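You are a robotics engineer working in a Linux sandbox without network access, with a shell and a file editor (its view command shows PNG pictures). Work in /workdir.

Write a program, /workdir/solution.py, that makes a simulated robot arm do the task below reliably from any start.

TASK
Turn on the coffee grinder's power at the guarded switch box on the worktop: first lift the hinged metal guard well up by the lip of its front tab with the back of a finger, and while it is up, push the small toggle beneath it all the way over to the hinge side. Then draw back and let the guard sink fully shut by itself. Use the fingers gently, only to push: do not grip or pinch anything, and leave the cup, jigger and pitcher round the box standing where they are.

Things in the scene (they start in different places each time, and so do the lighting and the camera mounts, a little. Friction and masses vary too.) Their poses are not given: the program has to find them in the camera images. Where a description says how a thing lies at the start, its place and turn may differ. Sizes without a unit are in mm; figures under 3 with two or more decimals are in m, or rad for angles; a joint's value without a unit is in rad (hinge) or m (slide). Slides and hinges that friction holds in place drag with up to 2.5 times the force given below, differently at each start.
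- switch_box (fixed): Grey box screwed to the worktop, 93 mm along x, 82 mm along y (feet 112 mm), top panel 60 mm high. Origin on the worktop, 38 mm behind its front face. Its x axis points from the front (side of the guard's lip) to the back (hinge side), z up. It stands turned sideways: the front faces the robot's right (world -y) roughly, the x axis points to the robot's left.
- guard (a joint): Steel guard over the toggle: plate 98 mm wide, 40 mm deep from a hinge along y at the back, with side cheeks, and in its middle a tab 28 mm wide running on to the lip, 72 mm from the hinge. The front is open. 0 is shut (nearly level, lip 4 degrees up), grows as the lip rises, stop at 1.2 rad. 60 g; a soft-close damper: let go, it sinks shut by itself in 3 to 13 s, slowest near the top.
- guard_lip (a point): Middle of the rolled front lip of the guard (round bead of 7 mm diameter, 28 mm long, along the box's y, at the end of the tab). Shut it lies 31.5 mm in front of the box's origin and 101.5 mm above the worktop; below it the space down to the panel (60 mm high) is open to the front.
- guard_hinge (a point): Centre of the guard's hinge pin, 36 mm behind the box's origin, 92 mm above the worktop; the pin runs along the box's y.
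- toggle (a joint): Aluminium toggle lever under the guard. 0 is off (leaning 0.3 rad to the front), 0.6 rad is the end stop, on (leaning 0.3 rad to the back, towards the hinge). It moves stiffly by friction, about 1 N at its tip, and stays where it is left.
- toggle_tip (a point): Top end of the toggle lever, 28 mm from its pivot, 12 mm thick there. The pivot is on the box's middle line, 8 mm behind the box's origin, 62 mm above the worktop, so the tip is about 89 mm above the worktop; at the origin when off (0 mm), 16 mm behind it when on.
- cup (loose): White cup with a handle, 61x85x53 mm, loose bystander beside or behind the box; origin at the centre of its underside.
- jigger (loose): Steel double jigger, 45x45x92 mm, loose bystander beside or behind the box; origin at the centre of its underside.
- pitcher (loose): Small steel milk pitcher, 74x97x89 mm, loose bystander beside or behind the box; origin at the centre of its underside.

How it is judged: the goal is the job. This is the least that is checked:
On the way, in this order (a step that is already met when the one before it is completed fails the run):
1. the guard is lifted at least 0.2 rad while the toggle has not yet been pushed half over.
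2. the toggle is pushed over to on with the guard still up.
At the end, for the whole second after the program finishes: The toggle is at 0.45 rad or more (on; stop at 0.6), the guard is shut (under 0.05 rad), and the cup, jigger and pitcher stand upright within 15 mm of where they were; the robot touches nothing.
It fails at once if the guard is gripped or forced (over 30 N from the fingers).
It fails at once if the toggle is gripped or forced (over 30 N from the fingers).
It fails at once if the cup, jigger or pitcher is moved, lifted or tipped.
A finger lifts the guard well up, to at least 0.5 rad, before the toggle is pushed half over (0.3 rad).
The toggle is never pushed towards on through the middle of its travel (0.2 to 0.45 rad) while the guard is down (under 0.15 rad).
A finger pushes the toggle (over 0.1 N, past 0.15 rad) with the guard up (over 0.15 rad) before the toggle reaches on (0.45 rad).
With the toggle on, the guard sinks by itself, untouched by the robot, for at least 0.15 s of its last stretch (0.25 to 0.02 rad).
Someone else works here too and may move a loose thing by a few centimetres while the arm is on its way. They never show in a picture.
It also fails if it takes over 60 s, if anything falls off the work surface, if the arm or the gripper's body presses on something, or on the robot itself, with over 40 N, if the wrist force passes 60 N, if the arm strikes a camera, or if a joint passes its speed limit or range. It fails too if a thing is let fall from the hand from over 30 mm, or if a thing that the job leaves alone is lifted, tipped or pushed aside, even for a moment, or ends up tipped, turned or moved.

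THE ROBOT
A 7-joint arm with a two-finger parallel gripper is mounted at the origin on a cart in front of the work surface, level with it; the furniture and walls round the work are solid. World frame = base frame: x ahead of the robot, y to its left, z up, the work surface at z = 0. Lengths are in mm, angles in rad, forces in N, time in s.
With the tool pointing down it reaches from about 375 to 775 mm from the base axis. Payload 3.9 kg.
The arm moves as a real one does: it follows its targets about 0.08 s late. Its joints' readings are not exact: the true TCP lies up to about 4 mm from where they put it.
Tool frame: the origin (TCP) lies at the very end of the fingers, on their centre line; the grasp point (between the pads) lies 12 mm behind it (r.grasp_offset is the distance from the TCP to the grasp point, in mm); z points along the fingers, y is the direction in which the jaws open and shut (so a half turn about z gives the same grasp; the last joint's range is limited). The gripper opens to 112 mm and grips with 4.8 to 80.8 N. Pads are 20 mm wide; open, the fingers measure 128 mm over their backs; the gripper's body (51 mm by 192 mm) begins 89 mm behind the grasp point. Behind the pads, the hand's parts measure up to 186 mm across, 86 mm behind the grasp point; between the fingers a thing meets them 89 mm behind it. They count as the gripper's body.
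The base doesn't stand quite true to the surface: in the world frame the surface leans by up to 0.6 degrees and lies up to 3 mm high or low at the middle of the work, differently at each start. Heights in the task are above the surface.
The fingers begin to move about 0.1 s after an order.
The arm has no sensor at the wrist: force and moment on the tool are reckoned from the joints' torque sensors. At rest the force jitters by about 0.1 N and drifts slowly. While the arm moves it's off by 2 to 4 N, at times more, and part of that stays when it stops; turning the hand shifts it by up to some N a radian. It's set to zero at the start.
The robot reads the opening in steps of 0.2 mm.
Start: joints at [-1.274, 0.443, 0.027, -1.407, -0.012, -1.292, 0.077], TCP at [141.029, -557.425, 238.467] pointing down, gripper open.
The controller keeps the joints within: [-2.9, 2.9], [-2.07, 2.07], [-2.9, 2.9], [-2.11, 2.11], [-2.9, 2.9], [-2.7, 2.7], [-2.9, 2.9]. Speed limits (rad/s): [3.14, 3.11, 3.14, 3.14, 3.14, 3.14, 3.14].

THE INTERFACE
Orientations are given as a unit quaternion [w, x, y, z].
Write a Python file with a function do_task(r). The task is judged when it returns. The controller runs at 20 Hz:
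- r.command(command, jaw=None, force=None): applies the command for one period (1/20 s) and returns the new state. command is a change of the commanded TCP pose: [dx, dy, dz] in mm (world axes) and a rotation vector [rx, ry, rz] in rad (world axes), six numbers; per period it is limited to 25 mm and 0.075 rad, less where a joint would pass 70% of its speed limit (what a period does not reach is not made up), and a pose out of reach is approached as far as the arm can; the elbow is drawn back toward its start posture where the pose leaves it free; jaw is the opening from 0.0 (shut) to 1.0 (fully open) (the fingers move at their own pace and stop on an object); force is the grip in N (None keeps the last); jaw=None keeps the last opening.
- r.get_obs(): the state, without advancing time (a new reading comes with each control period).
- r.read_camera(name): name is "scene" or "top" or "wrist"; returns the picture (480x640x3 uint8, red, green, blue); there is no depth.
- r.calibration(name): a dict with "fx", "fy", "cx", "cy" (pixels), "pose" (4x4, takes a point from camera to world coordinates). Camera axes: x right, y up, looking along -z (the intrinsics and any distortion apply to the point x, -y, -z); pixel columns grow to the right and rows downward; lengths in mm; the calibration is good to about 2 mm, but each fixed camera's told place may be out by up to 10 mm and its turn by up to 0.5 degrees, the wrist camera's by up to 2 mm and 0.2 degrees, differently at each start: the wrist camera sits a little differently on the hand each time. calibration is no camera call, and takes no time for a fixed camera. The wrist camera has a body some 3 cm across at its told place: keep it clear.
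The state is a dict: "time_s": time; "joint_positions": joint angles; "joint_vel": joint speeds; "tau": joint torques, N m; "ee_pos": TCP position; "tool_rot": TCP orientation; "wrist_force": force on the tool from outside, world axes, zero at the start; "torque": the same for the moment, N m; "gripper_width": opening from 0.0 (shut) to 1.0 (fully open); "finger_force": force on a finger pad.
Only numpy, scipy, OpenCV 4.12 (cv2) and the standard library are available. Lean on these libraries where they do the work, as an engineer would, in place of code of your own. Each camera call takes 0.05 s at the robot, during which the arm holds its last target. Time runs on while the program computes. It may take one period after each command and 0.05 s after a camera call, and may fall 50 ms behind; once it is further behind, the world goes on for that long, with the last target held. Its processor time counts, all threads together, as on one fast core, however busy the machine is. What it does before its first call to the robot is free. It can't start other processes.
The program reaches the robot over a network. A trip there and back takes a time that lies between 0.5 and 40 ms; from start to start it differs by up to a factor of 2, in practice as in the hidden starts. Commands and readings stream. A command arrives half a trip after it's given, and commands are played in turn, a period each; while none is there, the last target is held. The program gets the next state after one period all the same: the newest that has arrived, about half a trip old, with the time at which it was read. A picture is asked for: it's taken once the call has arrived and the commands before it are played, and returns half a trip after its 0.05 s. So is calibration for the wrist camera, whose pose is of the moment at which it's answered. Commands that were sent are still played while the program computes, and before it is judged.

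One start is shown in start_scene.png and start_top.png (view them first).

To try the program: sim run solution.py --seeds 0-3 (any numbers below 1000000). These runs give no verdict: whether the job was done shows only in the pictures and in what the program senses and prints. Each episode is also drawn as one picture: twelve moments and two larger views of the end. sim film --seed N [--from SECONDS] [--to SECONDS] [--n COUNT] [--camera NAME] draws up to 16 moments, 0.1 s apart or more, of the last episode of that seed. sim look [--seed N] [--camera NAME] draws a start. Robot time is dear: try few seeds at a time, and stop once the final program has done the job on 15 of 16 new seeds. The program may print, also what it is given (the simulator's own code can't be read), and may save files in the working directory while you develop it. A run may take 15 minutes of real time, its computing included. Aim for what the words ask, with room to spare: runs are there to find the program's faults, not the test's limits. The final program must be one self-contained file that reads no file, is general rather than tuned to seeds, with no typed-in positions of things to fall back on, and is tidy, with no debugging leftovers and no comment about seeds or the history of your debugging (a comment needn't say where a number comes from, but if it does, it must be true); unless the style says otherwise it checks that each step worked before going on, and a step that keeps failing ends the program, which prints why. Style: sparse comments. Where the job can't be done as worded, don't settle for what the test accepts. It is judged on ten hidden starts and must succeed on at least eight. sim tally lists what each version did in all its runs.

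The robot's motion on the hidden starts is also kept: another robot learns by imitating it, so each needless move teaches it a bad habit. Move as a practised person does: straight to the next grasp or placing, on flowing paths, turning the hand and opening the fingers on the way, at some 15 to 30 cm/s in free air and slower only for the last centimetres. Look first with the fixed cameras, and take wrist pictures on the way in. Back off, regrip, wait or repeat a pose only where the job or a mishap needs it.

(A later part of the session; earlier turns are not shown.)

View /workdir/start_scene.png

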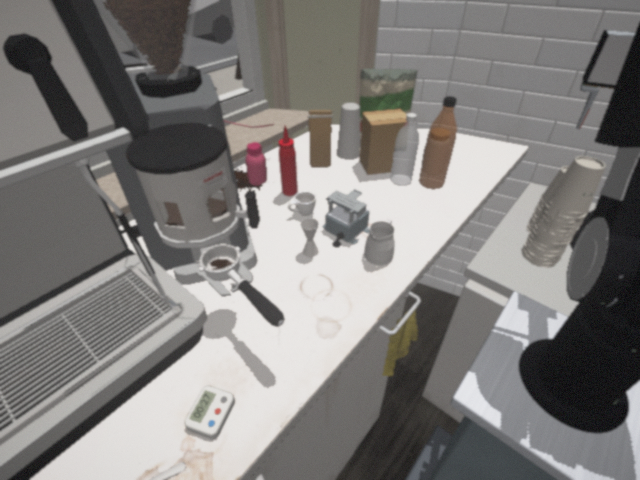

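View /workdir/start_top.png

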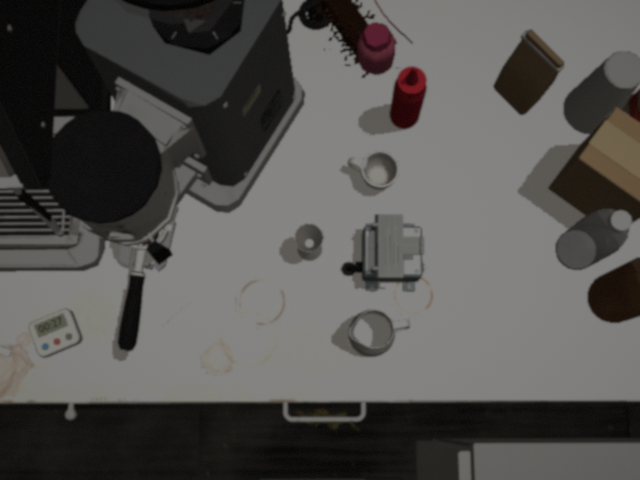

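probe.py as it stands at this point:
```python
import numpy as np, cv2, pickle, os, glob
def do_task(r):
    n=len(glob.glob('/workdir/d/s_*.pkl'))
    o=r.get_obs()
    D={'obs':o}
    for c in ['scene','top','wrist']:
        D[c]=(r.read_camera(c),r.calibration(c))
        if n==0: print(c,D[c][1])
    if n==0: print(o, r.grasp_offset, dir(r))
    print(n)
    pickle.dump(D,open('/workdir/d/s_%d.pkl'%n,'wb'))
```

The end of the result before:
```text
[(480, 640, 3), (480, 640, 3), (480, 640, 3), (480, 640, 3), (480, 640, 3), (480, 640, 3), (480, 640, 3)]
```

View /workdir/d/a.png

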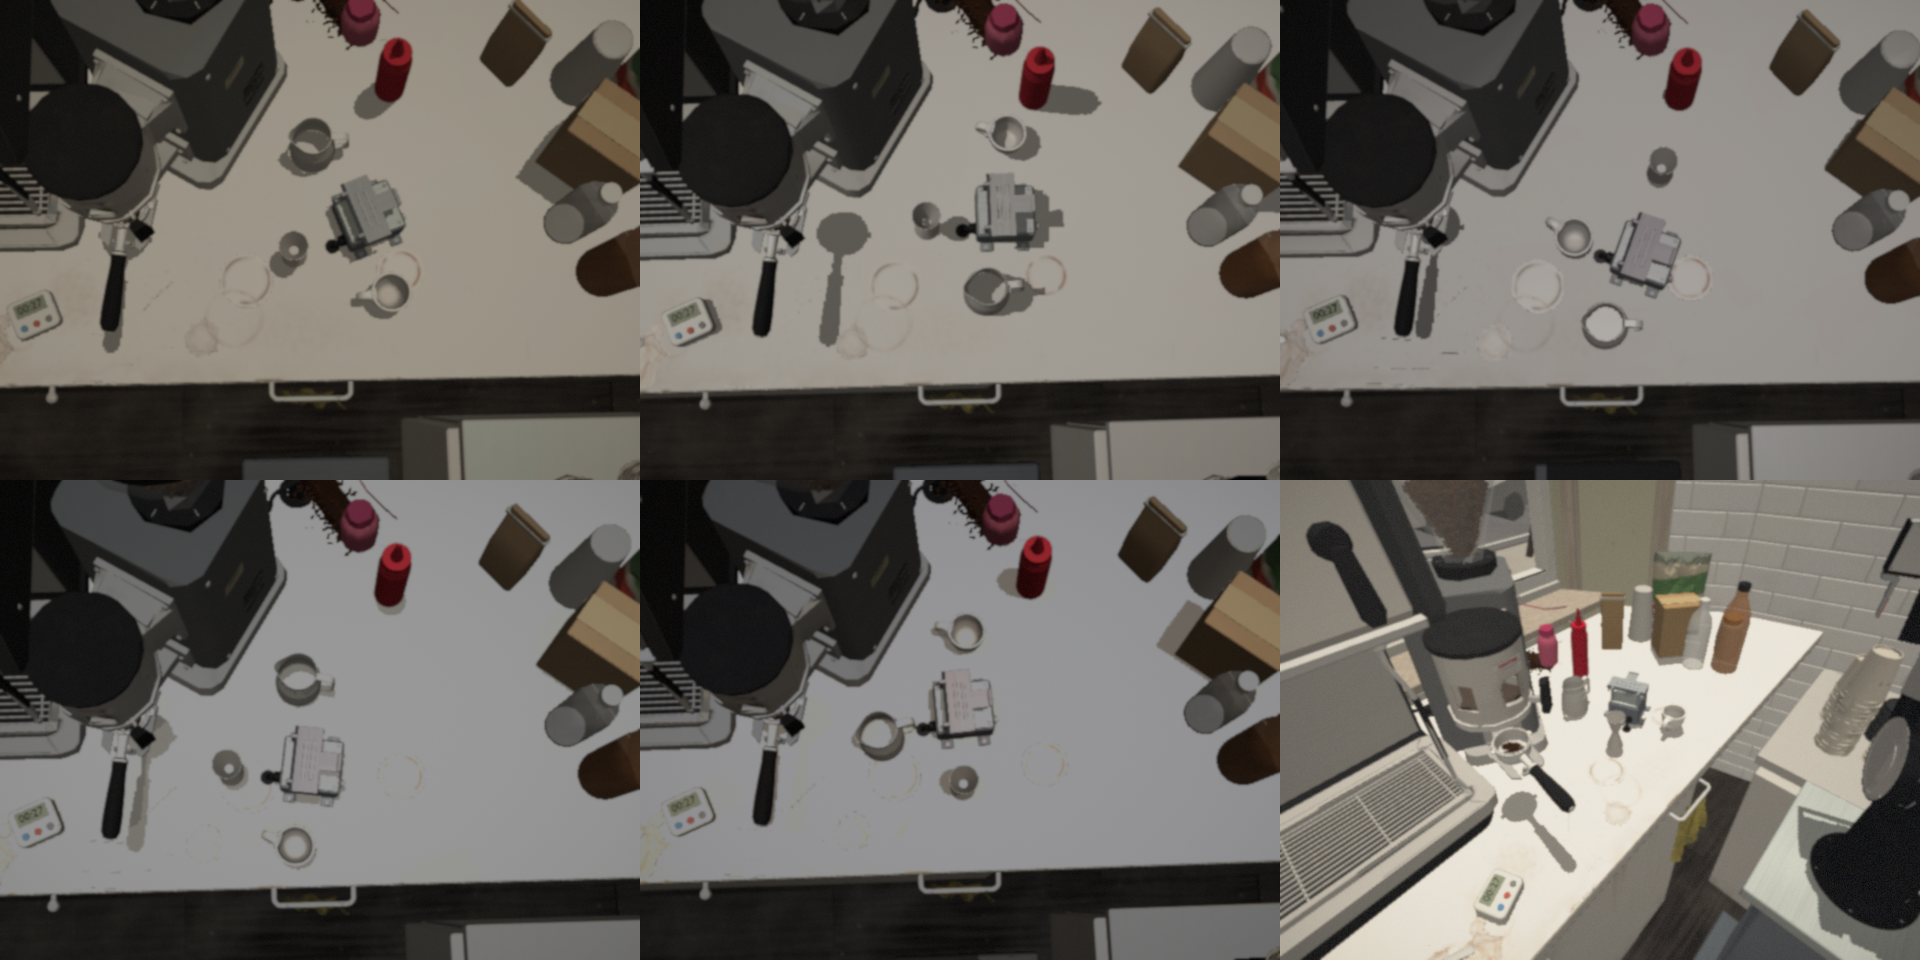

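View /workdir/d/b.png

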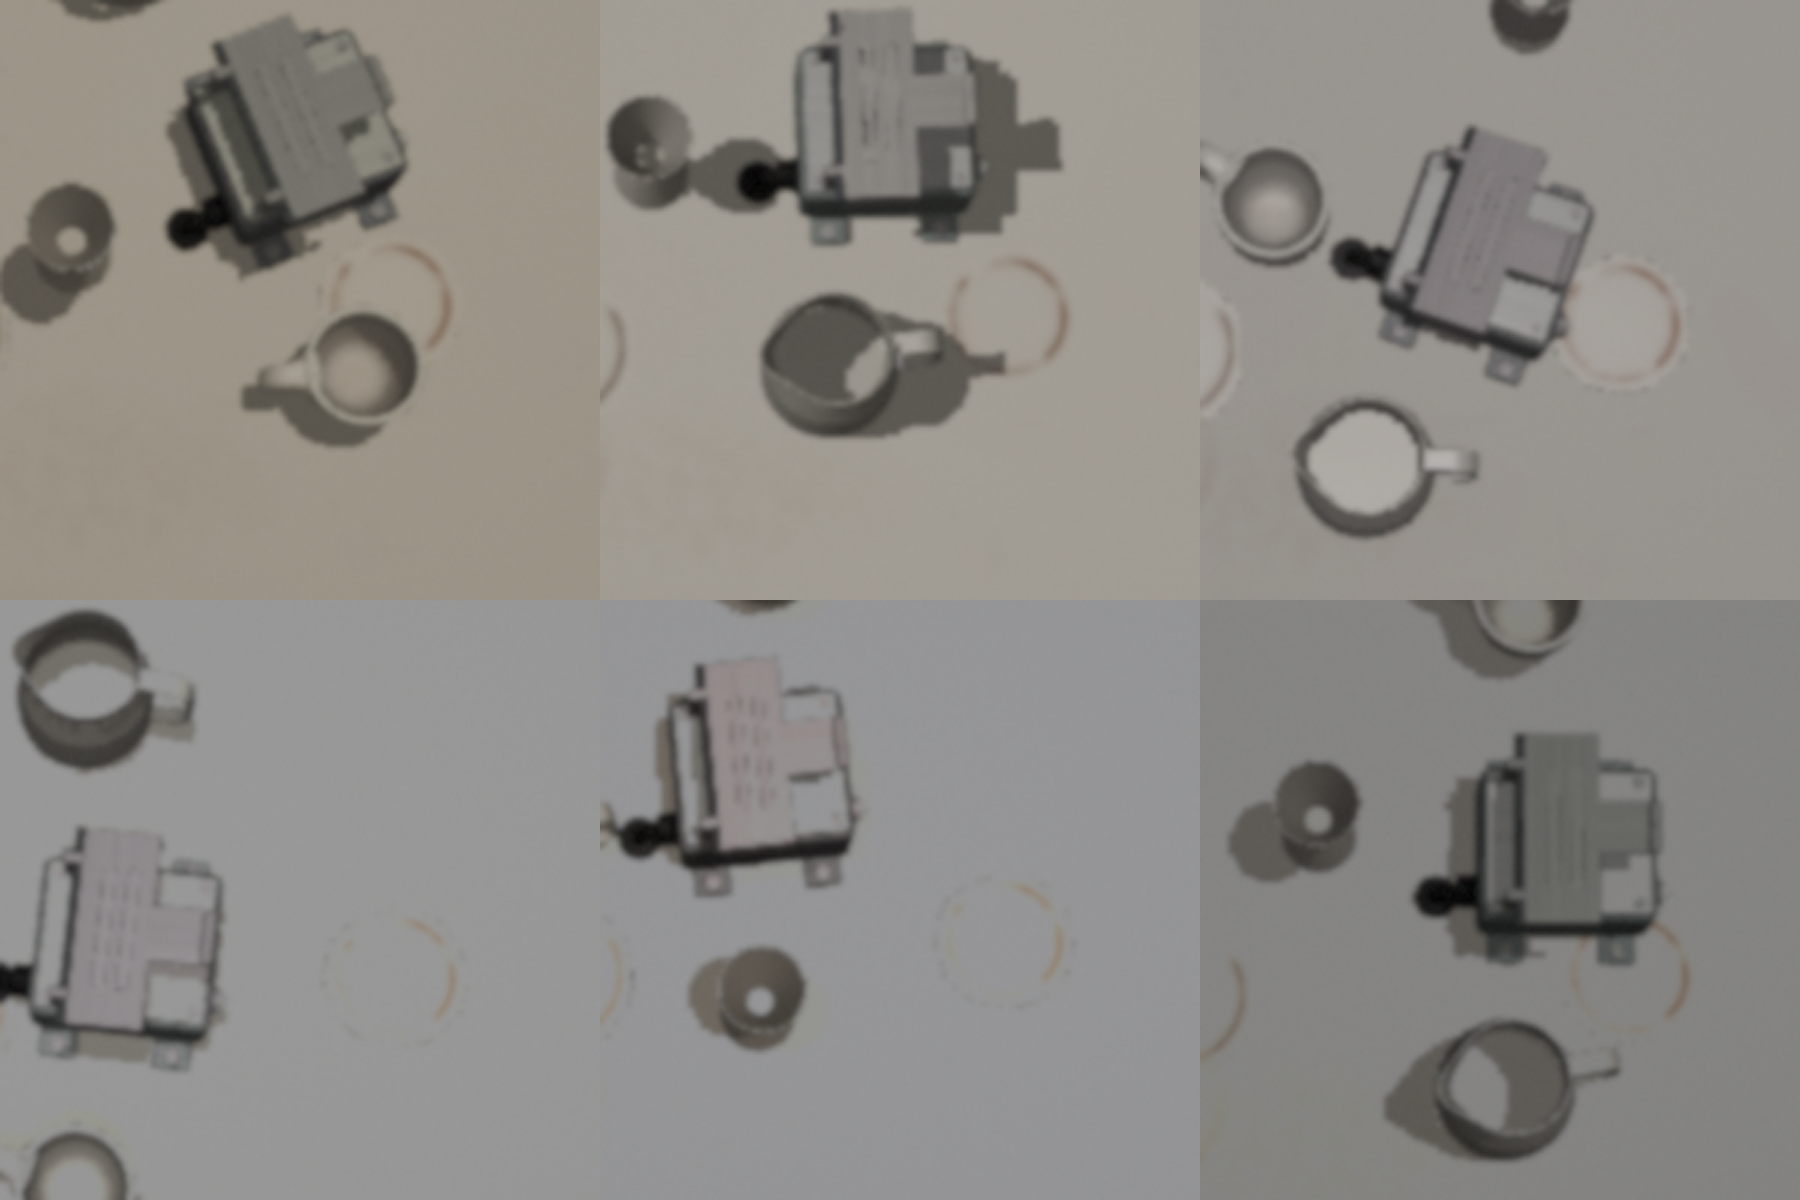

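```bash
cd /workdir; python3 -c "
import pickle,cv2,numpy as np
D=pickle.load(open('d/s_0.pkl','rb'))
a=cv2.resize(D['scene'][0][40:340,240:640],None,fx=4,fy=4,interpolation=cv2.INTER_CUBIC);cv2.imwrite('d/a.png',a[...,::-1])
a=cv2.resize(D['top'][0][216:336,290:410],None,fx=8,fy=8,interpolation=cv2.INTER_CUBIC);cv2.imwrite('d/b.png',cv2.convertScaleAbs(a[...,::-1],alpha=1.5))
"
```

View /workdir/d/a.png

View /workdir/d/b.png

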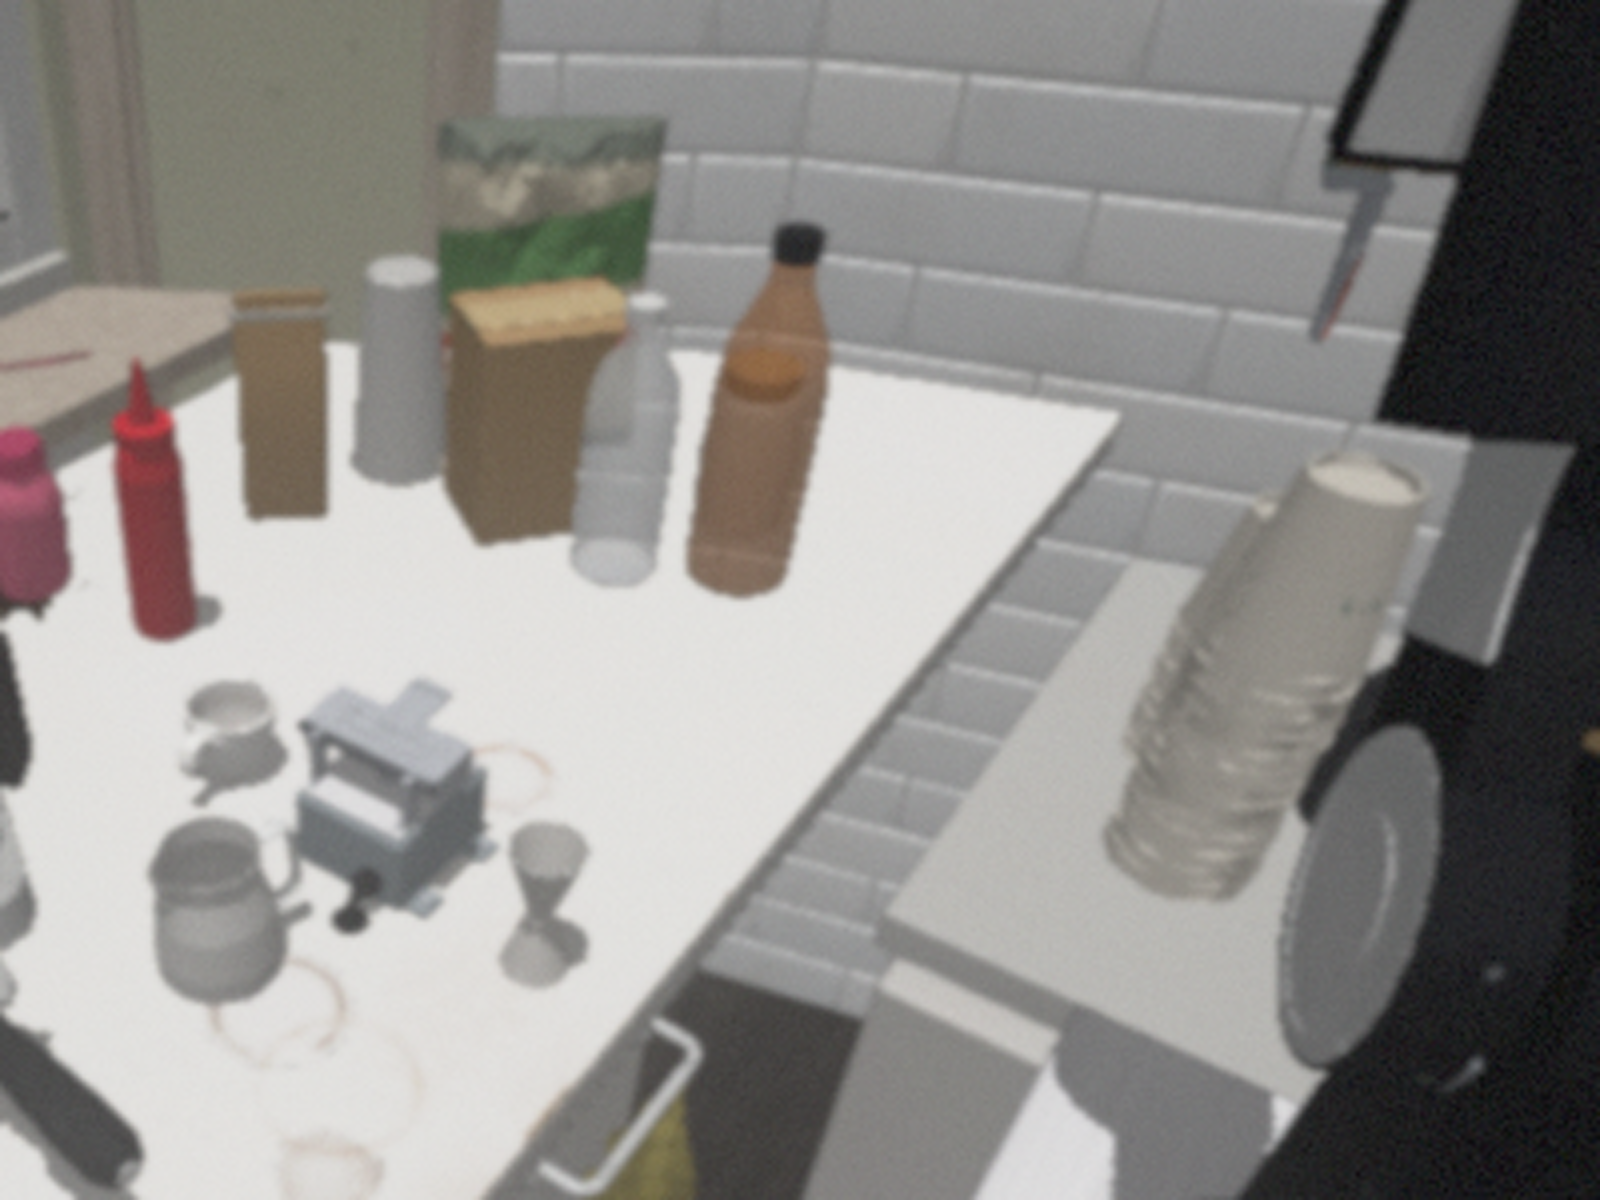

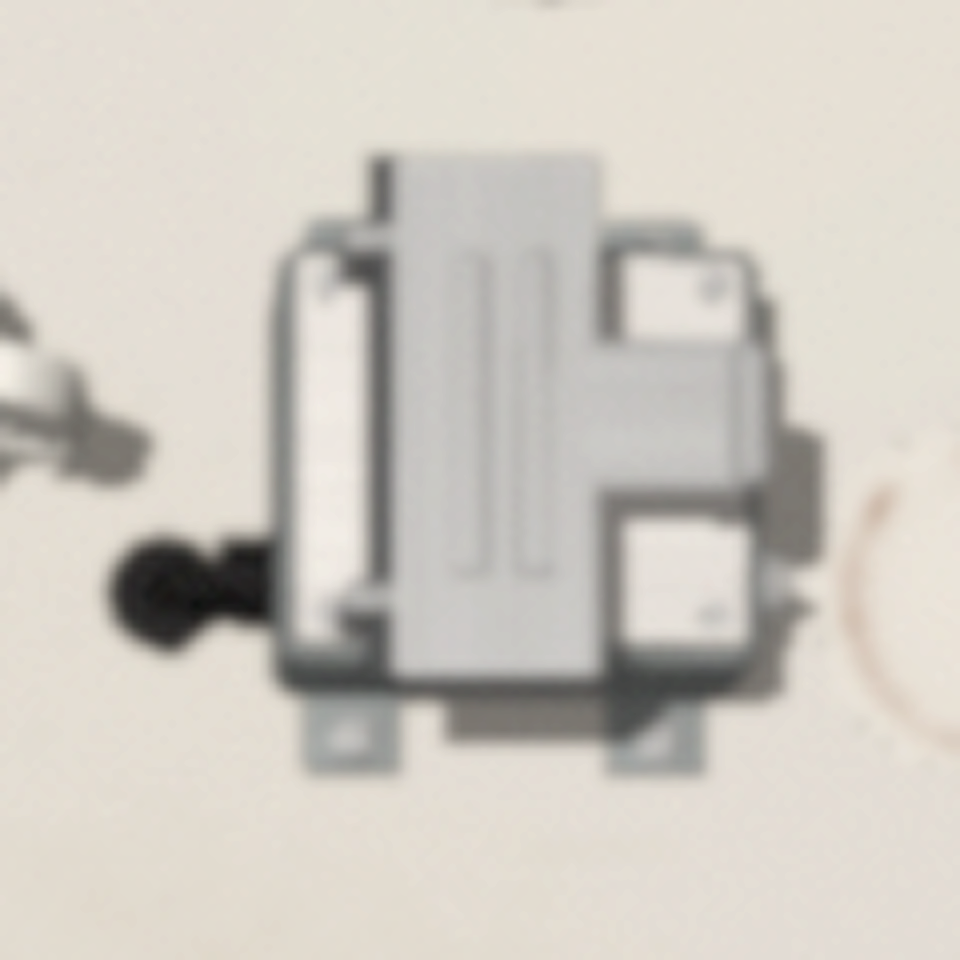

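```bash
cd /workdir; cat > g.py <<'E'
import pickle,cv2,numpy as np
np.set_printoptions(precision=1,suppress=True)
def ray(c,u,v):
    d=c['pose'][:3,:3]@np.array([(u-c['cx'])/c['fx'],-(v-c['cy'])/c['fy'],-1]);return c['pose'][:3,3],d/np.linalg.norm(d)
def onz(c,u,v,z):
    o,d=ray(c,u,v);return o+d*(z-o[2])/d[2]
def tri(rs):
    A=sum(np.eye(3)-np.outer(d,d) for o,d in rs);b=sum((np.eye(3)-np.outer(d,d))@o for o,d in rs);return np.linalg.solve(A,b)
E
python3 -c "
from g import *
D=pickle.load(open('d/s_0.pkl','rb'));S=D['scene'][1];T=D['top'][1]
s=lambda u,v:(240+u/4-.4,40+v/4-.4)
for n,b,t in [('brown',(738,565),(800,232)),('clear',(612,560),(648,300)),('card',(482,543),(485,335)),('red',(165,620),(137,360)),('cups',(400,460),(402,268))]:
    p=onz(S,*s(*b),0); print(n,p,tri([(p,np.array([0,0,1.])),ray(S,*s(*t))]))
print(onz(T,580,245,0),onz(T,615,295,0))
print(tri([ray(S,*s(1365,478)),ray(D['wrist'][1],925-640,292)]))
t=lambda u,v:(290+u/8-.44,216+v/8-.44)
for n,p,z in [('plate',(390,155),99),('plate',(600,155),101),('plate',(390,680),99),('plate',(600,680),101),('lip',(765,345),102),('lip',(765,490),102),('pan',(295,255),60),('pan',(295,645),60),('pan',(748,255),60),('pan',(750,645),60),('foot',(305,775),2),('foot',(400,775),2),('foot',(608,775),2),('foot',(705,775),2),('knob',(165,595),10),('bb',(275,690),0)]: print(n,onz(T,*t(*p),z))
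"
```

```text
brown [ 493.5 -453.     0. ] [ 494.6 -452.6  264.6]
clear [ 577.1 -400.3    0. ] [ 576.3 -400.7  215.4]
card [ 674.7 -359.5    0. ] [ 677.5 -357.8  178.5]
red [ 809.3 -124.8    0. ] [ 808.6 -125.5  212.3]
cups [ 809.3 -429.7    0. ] [ 809.4 -429.6  173.9]
[ 588.  -393.4    0. ] [ 506.8 -444.1    0. ]
[ 148.2 -516.4  171. ]
plate [584.4  -0.4  99. ]
plate [584.  -39.6 101. ]
plate [485.3   0.4  99. ]
plate [485.  -38.2 101. ]
lip [547.6 -69.7 102. ]
lip [520.3 -69.2 102. ]
pan [572.9  16.6  60. ]
pan [497.1  17.   60. ]
pan [572.8 -70.7  60. ]
pan [497.1 -69.7  60. ]
foot [479.   13.8   2. ]
foot [479.  -5.   2.]
foot [479.  -46.3   2. ]
foot [479.  -65.5   2. ]
knob [513.9  41.6  10. ]
bb [496.2  19.6   0. ]
```

```bash
cd /workdir; cat > base.py <<'E'
import cv2
import numpy as np
from scipy.interpolate import CubicSpline
from scipy.spatial.transform import Rotation as Rot
cv2.setNumThreads(1)
DT=0.05
def project(cam, pts):
    q = (pts - cam["pose"][:3, 3]) @ cam["pose"][:3, :3]
    return np.stack([cam["cx"] - cam["fx"] * q[..., 0] / q[..., 2],
                     cam["cy"] + cam["fy"] * q[..., 1] / q[..., 2]], -1)
def turn(yaw):
    c, s = np.cos(yaw), np.sin(yaw)
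    return np.array([[c, -s, 0], [s, c, 0], [0, 0, 1]])
def to_world(box, pts):
    return np.asarray(pts) @ turn(box[3]).T + box[:3]

PLAN = {100.0: [((35,-49),(35,49)),((-4,49),(35,49)),((-4,-49),(35,-49)),((-4,14),(-4,49)),((-4,-14),(-4,-49)),
                ((-4,14),(-35,14)),((-4,-14),(-35,-14)),((-35,-14),(-35,14))],
        60.0: [((52,-35),(52,35)),((-36,15),(-36,36)),((-36,-20),(-36,-36)),((-33,38),(-6,38)),((-33,-38),(-6,-38))],
        2.0: [((48,44),(48,56)),((30,44),(30,56)),((30,56),(48,56)),((-12,44),(-12,56)),((-31,44),(-31,56)),((-31,56),(-12,56))]}
def find_box(img, cam):
    step, half = 2.0, 48
    xs, ys = np.arange(330, 830, step), np.arange(-330, 250, step)
    gray = cv2.cvtColor(img, cv2.COLOR_RGB2GRAY).astype(np.float32)
    gray /= np.percentile(gray, 75)
    def plan(z):
        g = np.stack(np.broadcast_arrays(xs[None], ys[:, None], z), -1)
        return cv2.remap(gray, project(cam, g).astype(np.float32), None, cv2.INTER_LINEAR, borderMode=cv2.BORDER_REPLICATE)
    fields = {}
    for z in PLAN:
        p = plan(z)
        g = cv2.Sobel(p, -1, 1, 0) + 1j * cv2.Sobel(p, -1, 0, 1)
        f = cv2.GaussianBlur((g * g / (abs(g) ** 2 + 0.25 ** 2)).astype(np.complex64).view(np.float32).reshape(*p.shape, 2), None, 0.8)
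        fields[z] = f
    dark = cv2.GaussianBlur((plan(10.0) < 0.25).astype(np.float32), None, 2.5)
    H,W=len(ys)-2*half,len(xs)-2*half
    def at(m,p):
        j,i=np.round(p/step).astype(int)+half
        return m[i:i+H,j:j+W]
    best=[]
    for yaw in np.radians(np.arange(48,133,3)):
        R=turn(yaw)[:2,:2]
        s=np.zeros((H,W),np.float32);n=0
        for z,segs in PLAN.items():
            for a,b in segs:
                a,b=R@a,R@b
                t=2*np.arctan2(*(b-a)[::-1])
                f=-(fields[z]@np.float32([np.cos(t),np.sin(t)]))
                for p in np.linspace(a,b,int(np.linalg.norm(b-a)/5)+2):
                    s+=at(f,p);n+=1
        s=s/n+0.15*at(dark,R@(76,21))
        _,v,_,(j,i)=cv2.minMaxLoc(s)
        best.append((v,xs[j+half],ys[i+half],yaw))
    v,x,y,yaw=max(best)
    return np.array([x,y,0,yaw]),v
E
cat > t1.py <<'E'
from base import *
import pickle,time
D=pickle.load(open('d/s_0.pkl','rb'));cam=D['top'][1]
ims=[D['top'][0]]+[cv2.imread(f)[...,::-1].copy() for f in ['pics/look_%d.png'%i for i in range(1,6)]+['start_top.png']]
for im in ims:
    t=time.time();print(find_box(im,cam),time.time()-t)
E
python3 t1.py
cat > probe.py <<'E'
import sys;sys.path.insert(0,'/workdir')
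E
cat base.py > probe.py; cat >> probe.py <<'E'
import pickle
def do_task(r):
    L=[];P=[]
    o=r.get_obs()
    top=r.read_camera('top'),r.calibration('top')
    box,v=find_box(*top);print(box,v)
    st={'p':o['ee_pos'].copy(),'R':Rot.from_quat(o['tool_rot'],scalar_first=True)}
    def go(p,R,jaw=None):
        o=r.command(np.r_[p-st['p'],(R*st['R'].inv()).as_rotvec()],jaw,10.)
        st['p'],st['R']=p,R;L.append((p,R.as_quat(),o))
    def snap():
        P.append({c:(r.read_camera(c),r.calibration(c)) for c in ['wrist','scene','top']}|{'obs':r.get_obs()})
    th=np.radians(55)
    z=np.array([np.cos(th),0,-np.sin(th)]);x=np.array([0,-1.,0]);R1=Rot.from_matrix(turn(box[3])@np.c_[x,np.cross(z,x),z])
    p0,R0=st['p'],st['R'];p1=to_world(box,[-85,0,140])
    c1=p0+[130,130,70];c2=p1+[-90,-90,110]
    w=(R1*R0.inv()).as_rotvec()
    for u in np.linspace(0,1,70):
        s=u**3*(10-15*u+6*u*u)
        go((1-s)**3*p0+3*s*(1-s)**2*c1+3*s*s*(1-s)*c2+s**3*p1,Rot.from_rotvec(w*s)*R0,0.)
    for k in range(5):go(p1,R1)
    snap()
    for q in [[-70,0,110],[-60,0,170]]:
        a=st['p'];b=to_world(box,q)
        for u in np.linspace(0,1,14):go(a+(b-a)*u*u*(3-2*u),R1)
        for k in range(4):go(b,R1)
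        snap()
    pickle.dump((top,box,L,P),open('/workdir/d/p.pkl','wb'))
E
```

```text
(array([534.        , -34.        ,   0.        ,   1.57079633]), 0.5821021199226379) 0.11899089813232422
(array([632.        , -58.        ,   0.        ,   1.93731547]), 0.6006157398223877) 0.08995795249938965
(array([634.       , -52.       ,   0.       ,   1.6231562]), 0.5950326919555664) 0.08693361282348633
(array([562.        , -52.        ,   0.        ,   1.20427718]), 0.5807107090950012) 0.0957174301147461
(array([516.        ,  30.        ,   0.        ,   1.46607657]), 0.547724723815918) 0.09418344497680664
(array([608.        ,  12.        ,   0.        ,   1.67551608]), 0.5449602603912354) 0.0989537239074707
(array([568.        , -94.        ,   0.        ,   1.57079633]), 0.5873078107833862) 0.09046459197998047
```

```bash
cd /workdir; sim run probe.py --seeds 0; python3 -c "
import pickle,cv2,numpy as np
top,box,L,P=pickle.load(open('d/p.pkl','rb'))
cv2.imwrite('d/a.png',np.vstack([np.hstack([p[c][0] for p in P]) for c in ['wrist','scene','top']])[...,::-1])
cv2.imwrite('d/b.png',cv2.resize(P[0]['wrist'][0][100:360,170:470],None,fx=5,fy=5,interpolation=cv2.INTER_CUBIC)[...,::-1])
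np.set_printoptions(precision=2,suppress=True,linewidth=200)
for p,q,o in L[::3]: print(round(o['time_s'],2),p,o['ee_pos']-p,o['wrist_force'],o['joint_positions'],round(o['finger_force'],1),round(o['gripper_width'],3))
"
```

View /workdir/d/a.png

View /workdir/d/b.png

```text
seed 0: ran (7.86 s, 0.1 s of it while the program computed)
  peaks (forces smoothed over 0.04 s; joint_speed as a share of its limit): {'wrist_N': 1.19, 'joint_speed': 0.11}
  printed:
    [534.         -34.           0.           1.57079633] 0.5841313004493713
seed 0 drawn, picture: /workdir/pics/film_2_0.png
1 run
0.22 [ 141.   -557.06  237.83] [-0.01 -0.   -0.01] [-0.03 -0.01 -0.03] [-1.27  0.44  0.03 -1.41 -0.01 -1.29  0.08] 0.0 1.0
0.37 [ 141.3  -556.76  237.99] [-0.31 -0.31 -0.17] [-0.05 -0.13 -0.09] [-1.27  0.44  0.03 -1.41 -0.01 -1.29  0.08] 0.0 0.963
0.52 [ 143.24 -554.81  239.03] [-2.24 -2.25 -1.2 ] [ 0.03 -0.11 -0.09] [-1.27  0.44  0.03 -1.41 -0.01 -1.29  0.08] 0.0 0.806
0.67 [ 148.09 -549.92  241.5 ] [-6.89 -5.45 -3.23] [-0.3  -0.73 -0.16] [-1.27  0.44  0.03 -1.41 -0.01 -1.3   0.07] 0.0 0.64
0.82 [ 156.73 -541.12  245.59] [-8.61 -8.75 -2.96] [-0.64  0.59  0.08] [-1.27  0.43  0.04 -1.41 -0.   -1.31  0.06] 0.0 0.473
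0.97 [ 169.76 -527.63  251.02] [-10.41 -11.23  -3.18] [-0.39 -0.14 -1.01] [-1.26  0.42  0.05 -1.41  0.01 -1.33  0.04] 0.0 0.305
1.12 [ 187.49 -508.91  257.07] [-13.01 -14.27  -3.43] [-1.58  0.01 -1.56] [-1.25  0.4   0.06 -1.42  0.02 -1.35  0.02] 0.0 0.137
1.27 [ 209.93 -484.7   262.72] [-15.96 -17.79  -3.03] [-1.44 -0.83  1.02] [-1.24  0.38  0.08 -1.43  0.04 -1.37 -0.01] 0.0 0.011
1.42 [ 236.76 -455.15  266.85] [-18.81 -21.35  -1.8 ] [-3.27  1.78 -1.09] [-1.21  0.36  0.11 -1.45  0.07 -1.4  -0.04] 0.0 0.005
1.57 [ 267.3  -420.88  268.36] [-21.2  -24.44   0.13] [-5.11  0.41 -0.04] [-1.18  0.34  0.13 -1.47  0.1  -1.42 -0.07] 0.0 0.005
1.72 [ 300.52 -383.02  266.45] [-22.88 -26.72   2.58] [-4.21  0.42 -0.55] [-1.15  0.32  0.17 -1.5   0.13 -1.44 -0.11] 0.0 0.005
1.87 [ 335.13 -343.15  260.72] [-23.63 -27.88   5.25] [-4.91  0.8  -0.13] [-1.1   0.32  0.2  -1.52  0.17 -1.44 -0.14] 0.0 0.005
2.02 [ 369.67 -303.11  251.22] [-24.72 -26.35   9.38] [-6.51  0.83 -0.27] [-1.05  0.32  0.23 -1.55  0.21 -1.44 -0.17] 0.0 0.005
2.17 [ 402.72 -264.79  238.49] [-23.92 -24.75  14.9 ] [-6.11  0.47 -0.27] [-1.    0.32  0.27 -1.56  0.24 -1.43 -0.21] 0.0 0.005
2.32 [ 433.02 -229.86  223.42] [-22.04 -22.24  16.72] [-7.35 -0.75  1.51] [-0.96  0.35  0.3  -1.57  0.27 -1.41 -0.25] 0.0 0.005
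2.47 [ 459.6  -199.54  207.14] [-19.27 -19.09  16.79] [-7.27 -1.36  1.49] [-0.91  0.39  0.34 -1.58  0.3  -1.38 -0.29] 0.0 0.005
2.62 [ 481.91 -174.51  190.9 ] [-18.2  -14.26  12.71] [-6.85 -1.66  1.1 ] [-0.87  0.44  0.37 -1.57  0.31 -1.36 -0.33] 0.0 0.005
2.77 [ 499.75 -154.91  175.86] [-15.3  -10.32  11.23] [-8.34 -2.53  0.42] [-0.84  0.49  0.39 -1.56  0.32 -1.34 -0.37] 0.0 0.005
2.92 [ 513.27 -140.4   162.97] [-11.61  -7.35   9.65] [-7.8  -2.75  1.1 ] [-0.81  0.53  0.41 -1.54  0.32 -1.33 -0.41] 0.0 0.005
3.07 [ 522.86 -130.35  152.89] [-7.49 -5.72  7.34] [-5.59 -2.8   0.11] [-0.79  0.57  0.42 -1.52  0.32 -1.32 -0.44] 0.0 0.005
3.22 [ 529.04 -124.    145.91] [-4.56 -3.88  4.93] [-7.81 -4.41  0.97] [-0.78  0.6   0.42 -1.51  0.33 -1.32 -0.47] 0.0 0.005
3.37 [ 532.44 -120.56  141.89] [-2.23 -1.92  3.03] [-9.52 -5.27  1.34] [-0.76  0.62  0.42 -1.49  0.33 -1.32 -0.49] 0.0 0.005
3.52 [ 533.79 -119.21  140.25] [0.36 1.23 2.07] [-10.74  -3.03   1.8 ] [-0.75  0.63  0.42 -1.49  0.33 -1.32 -0.5 ] 0.0 0.005
3.67 [ 534. -119.  140.] [1.15 0.74 0.98] [-10.89  -3.49   1.13] [-0.75  0.64  0.41 -1.48  0.33 -1.32 -0.51] 0.0 0.005
3.82 [ 534. -119.  140.] [ 1.33 -0.47  0.59] [-10.52  -3.53   1.01] [-0.74  0.64  0.4  -1.48  0.34 -1.32 -0.51] 0.0 0.005
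4.24 [ 534. -119.  140.] [ 0.26 -0.4   0.59] [-10.59  -2.97   1.2 ] [-0.73  0.64  0.39 -1.48  0.34 -1.32 -0.52] 0.0 0.005
4.39 [ 534.   -116.97  135.94] [-0.02 -2.    4.28] [-10.85  -3.31   0.62] [-0.73  0.64  0.38 -1.48  0.35 -1.32 -0.52] 0.0 0.005
4.54 [ 534.   -112.36  126.73] [ 1.49 -4.95  9.41] [-9.99 -4.08  2.39] [-0.72  0.64  0.38 -1.48  0.35 -1.31 -0.53] 0.0 0.005
4.69 [ 534.   -107.39  116.77] [ 0.82 -4.2   8.39] [-10.65  -3.61   1.5 ] [-0.71  0.65  0.37 -1.5   0.36 -1.29 -0.53] 0.0 0.005
4.84 [ 534.   -104.25  110.51] [ 0.18 -2.15  4.61] [-10.08  -3.99   1.09] [-0.7   0.66  0.36 -1.51  0.36 -1.27 -0.54] 0.0 0.005
4.99 [ 534. -104.  110.] [-0.08 -0.07  0.53] [-10.39  -3.85   0.09] [-0.69  0.66  0.35 -1.52  0.37 -1.26 -0.54] 0.0 0.005
5.42 [ 534. -104.  110.] [-0.47 -0.2   0.08] [-10.56  -4.22   0.67] [-0.69  0.66  0.34 -1.52  0.37 -1.26 -0.55] 0.0 0.005
5.57 [ 534.   -102.65  118.11] [-0.4  -1.12 -8.02] [-10.39  -4.58   0.38] [-0.69  0.66  0.34 -1.52  0.37 -1.26 -0.55] 0.0 0.005
5.72 [534.   -99.58 136.55] [ -1.76  -1.59 -17.99] [-8.94 -5.27 -1.47] [-0.68  0.66  0.34 -1.51  0.38 -1.28 -0.54] 0.0 0.005
5.87 [534.   -96.26 156.45] [ -0.37  -2.16 -15.16] [-8.3  -2.97  0.56] [-0.67  0.62  0.34 -1.5   0.39 -1.31 -0.52] 0.0 0.005
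6.02 [534.   -94.17 168.99] [ 0.31 -1.48 -6.91] [-9.09 -3.14  0.45] [-0.67  0.59  0.33 -1.48  0.39 -1.34 -0.51] 0.0 0.005
6.17 [534. -94. 170.] [ 0.46 -0.36  1.31] [-8.8  -2.46 -0.31] [-0.66  0.58  0.33 -1.48  0.4  -1.36 -0.5 ] 0.0 0.005
```

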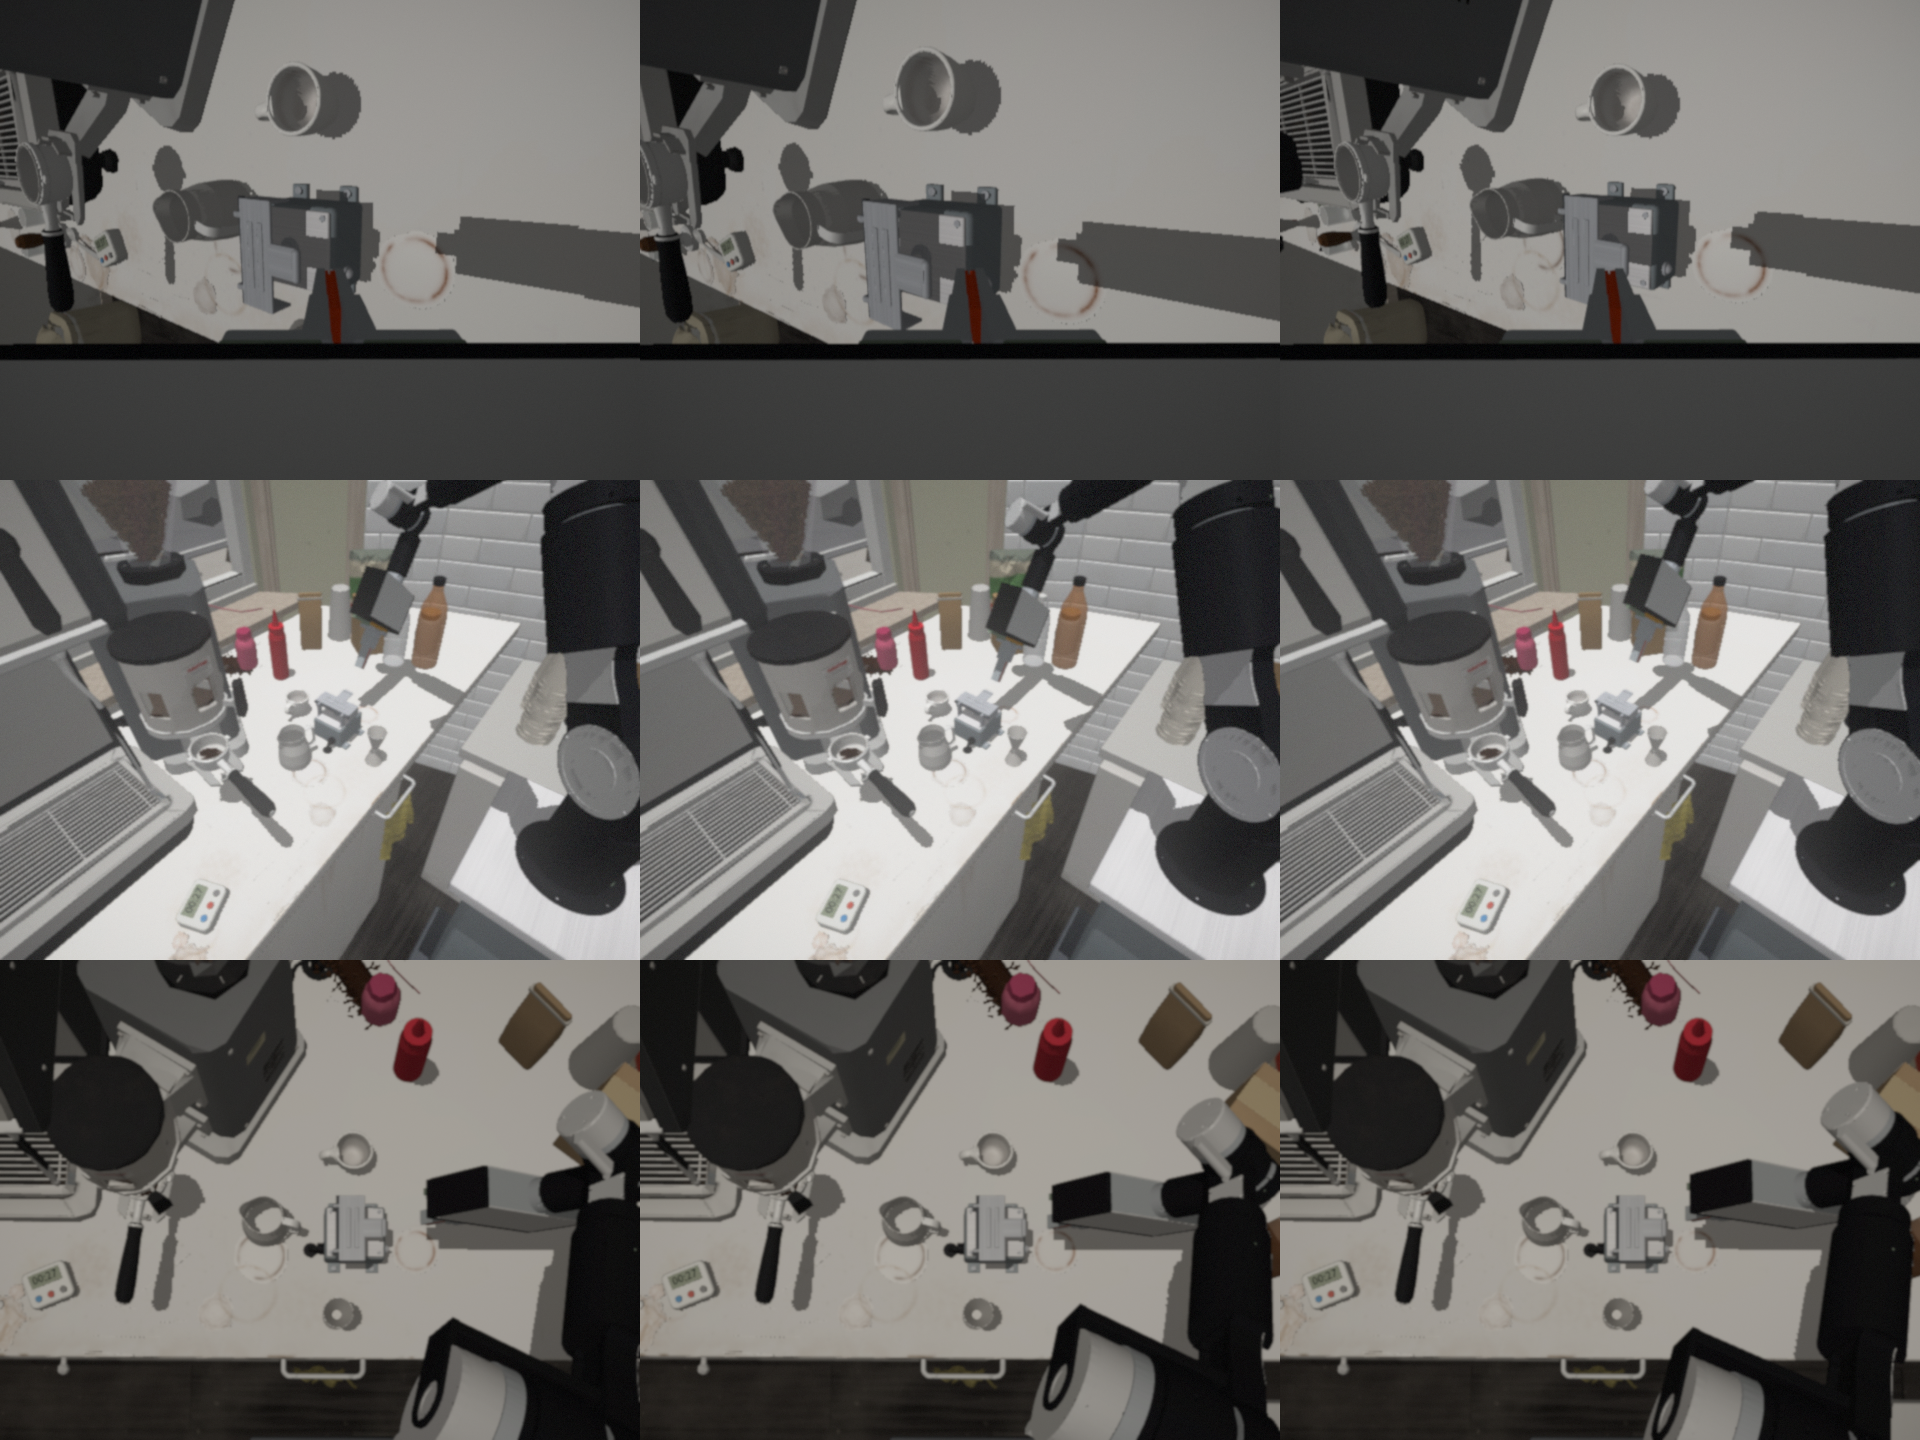

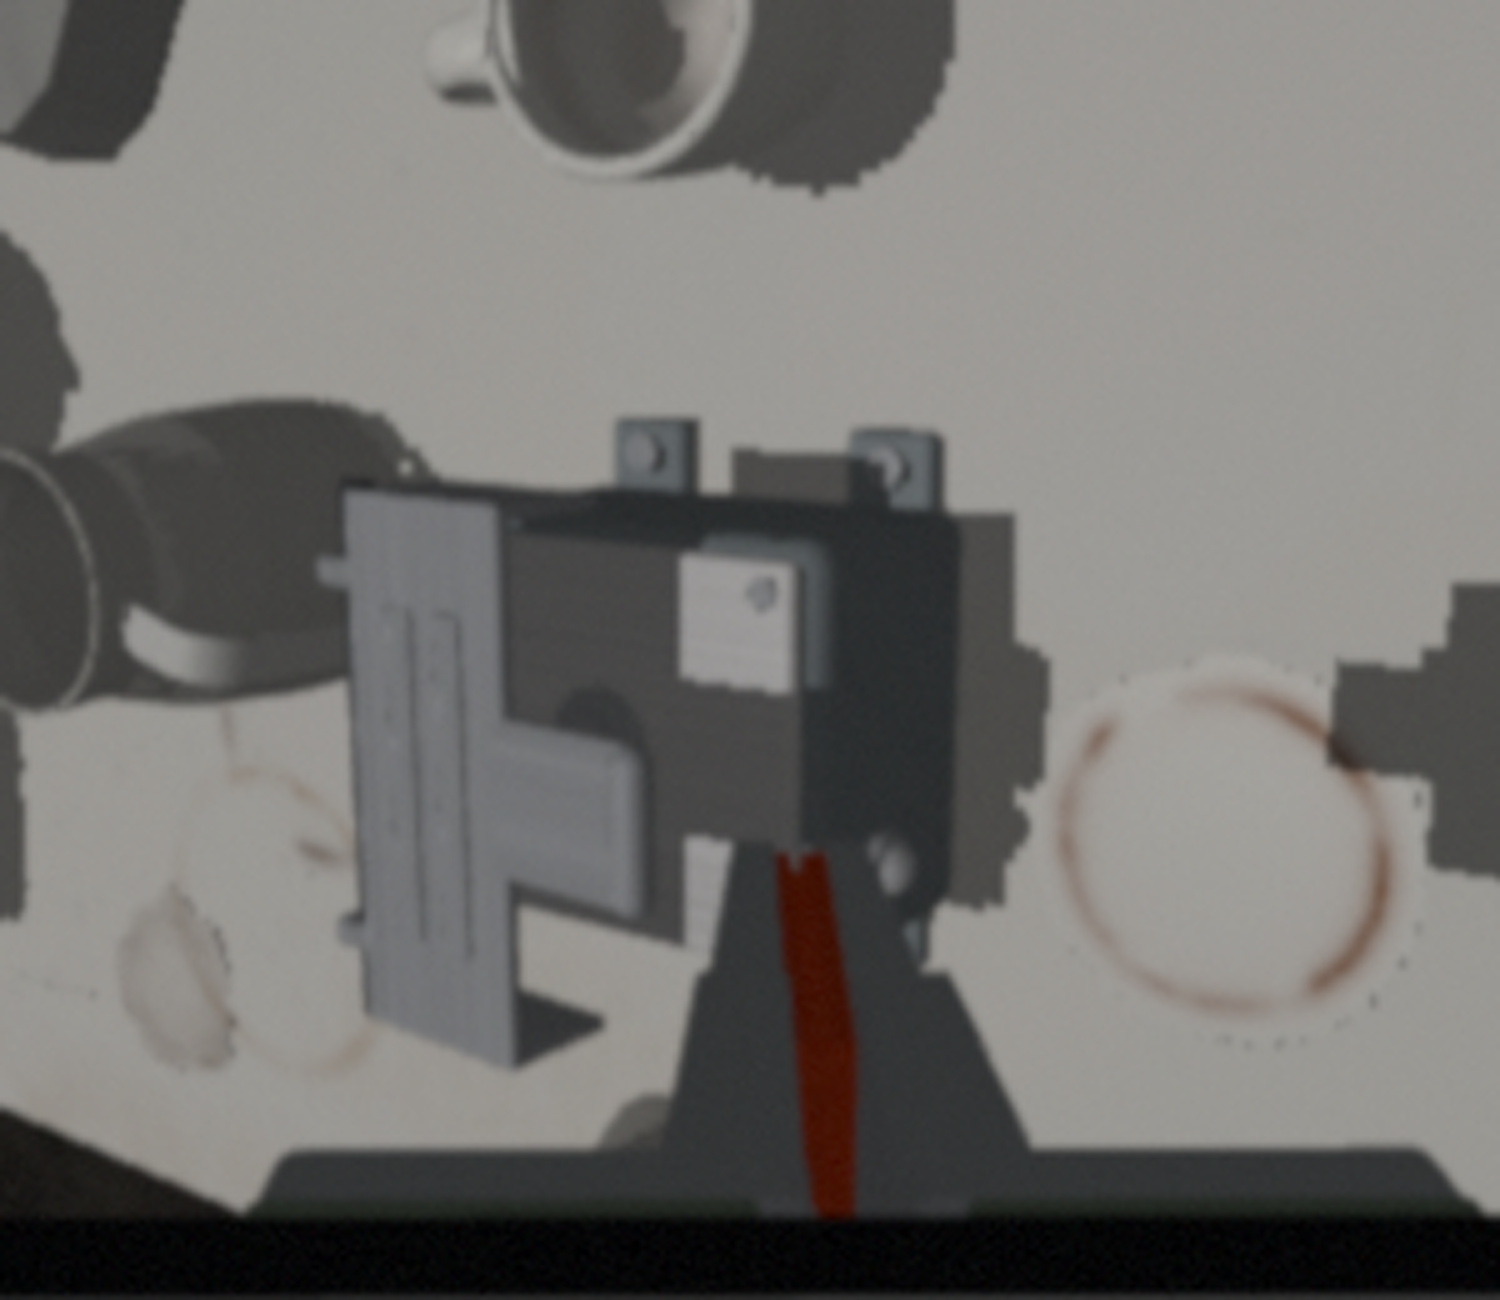

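```bash
cd /workdir; cat > t2.py <<'E'
from base import *
from g import *
from scipy.optimize import least_squares
np.set_printoptions(precision=2,suppress=True,linewidth=200)
top,box,L,P=pickle.load(open('d/p.pkl','rb'))
for p in P:
    o=p['obs'];R=Rot.from_quat(o['tool_rot'],scalar_first=True).as_matrix();c=p['wrist'][1]
    print(R.T@(c['pose'][:3,3]-o['ee_pos']),(R.T@c['pose'][:3,:3]).ravel())
    print(project(c,o['ee_pos']+np.array([[10,0,0],[10,8,0],[10,-8,0],[10,0,-40]])@R.T).ravel())
def fk(q,a,full=False):
    T=np.eye(4);out=[]
    for qi,ax,t in zip(q,['z','y','z','-y','z','y','z'],[(0,0,a[0]),(0,0,0),(0,0,a[1]),(a[4],0,0),(a[5],0,a[2]),(0,a[7],0),(a[6],0,0)]):
        M=np.eye(4);M[:3,3]=t;M[:3,:3]=Rot.from_euler(ax[-1],-qi if ax[0]=='-' else qi).as_matrix();T=T@M;out.append(T[:3,3])
    return T[:3,3]+T[:3,2]*a[3],T[:3,:3]
for sg in [1,-1]:
    S=np.array([1,1,1,1,1,sg,1])
    s=least_squares(lambda a:np.concatenate([fk(o['joint_positions']*S,a)[0]-o['ee_pos'] for _,_,o in L]),[300,400,400,300,0,0,0,0])
    print(s.x,s.fun.std(),fk(L[-1][2]['joint_positions']*S,s.x)[1].ravel(),R.ravel())
c=P[0]['wrist'][1];w=lambda u,v:(170+u/5-.4,100+v/5-.4)
B=lambda p:(p-box[:3])@turn(box[3])
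for n,p,z in [('pl',(345,490),99),('pl',(498,505),101),('pl',(368,1012),99),('pl',(514,1068),101),('tab',(503,720),101),('tab',(512,880),101),('lip',(637,748),102),('lip',(640,918),102),('pan',(797,560),60),('foot',(617,420),2),('foot',(698,420),2),('foot',(850,430),2),('foot',(943,432),2),('bot',(958,530),0),('bot',(947,880),0),('top',(830,600),58),('panfar',(685,945),60)]:print(n,B(onz(c,*w(*p),z)))
E
python3 t2.py
```

```text
[  72.76   -6.47 -190.44] [ 0.    0.97  0.23  1.   -0.    0.    0.    0.23 -0.97]
[328.22 267.15 341.85 267.15 314.59 267.14 330.87 293.73]
[  72.64   -6.49 -190.29] [ 0.    0.97  0.23  1.   -0.    0.    0.    0.23 -0.97]
[328.44 266.67 342.08 266.68 314.79 266.66 331.1  293.24]
[  72.58   -6.44 -190.22] [-0.    0.97  0.23  1.   -0.    0.    0.    0.23 -0.97]
[328.38 266.57 342.03 266.57 314.73 266.56 331.03 293.14]
[  -6.07  758.54  410.61 -362.19 -315.01  -19.12  352.47  -25.41] 15.32215912506833 [ 0.47  0.81  0.36 -0.45  0.57 -0.68 -0.76  0.16  0.63] [ 1.   -0.    0.   -0.   -0.82  0.57  0.   -0.57 -0.82]
[ 229.73  350.72  501.94  347.81  -44.1  -159.91   60.81  -38.15] 2.862739961686257 [-1.   -0.    0.    0.    0.82  0.57 -0.    0.57 -0.82] [ 1.   -0.    0.   -0.   -0.82  0.57  0.   -0.57 -0.82]
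pl [ 34.1  -39.43  99.  ]
pl [ -3.31 -39.68 101.  ]
pl [35.35 57.49 99.  ]
pl [ -2.82  57.43 101.  ]
tab [ -2.89  -4.4  101.  ]
tab [ -3.75  23.08 101.  ]
lip [-31.59  -4.33 102.  ]
lip [-31.72  23.4  102.  ]
pan [-33.38 -28.36  60.  ]
foot [ 52.3  -44.83   2.  ]
foot [ 29.92 -45.77   2.  ]
foot [ -8.3  -45.37   2.  ]
foot [-29.54 -45.94   2.  ]
bot [-32.44 -26.68   0.  ]
bot [-32.37  46.56   0.  ]
top [-38.83 -21.74  58.  ]
panfar [-9.06 46.78 60.  ]
```

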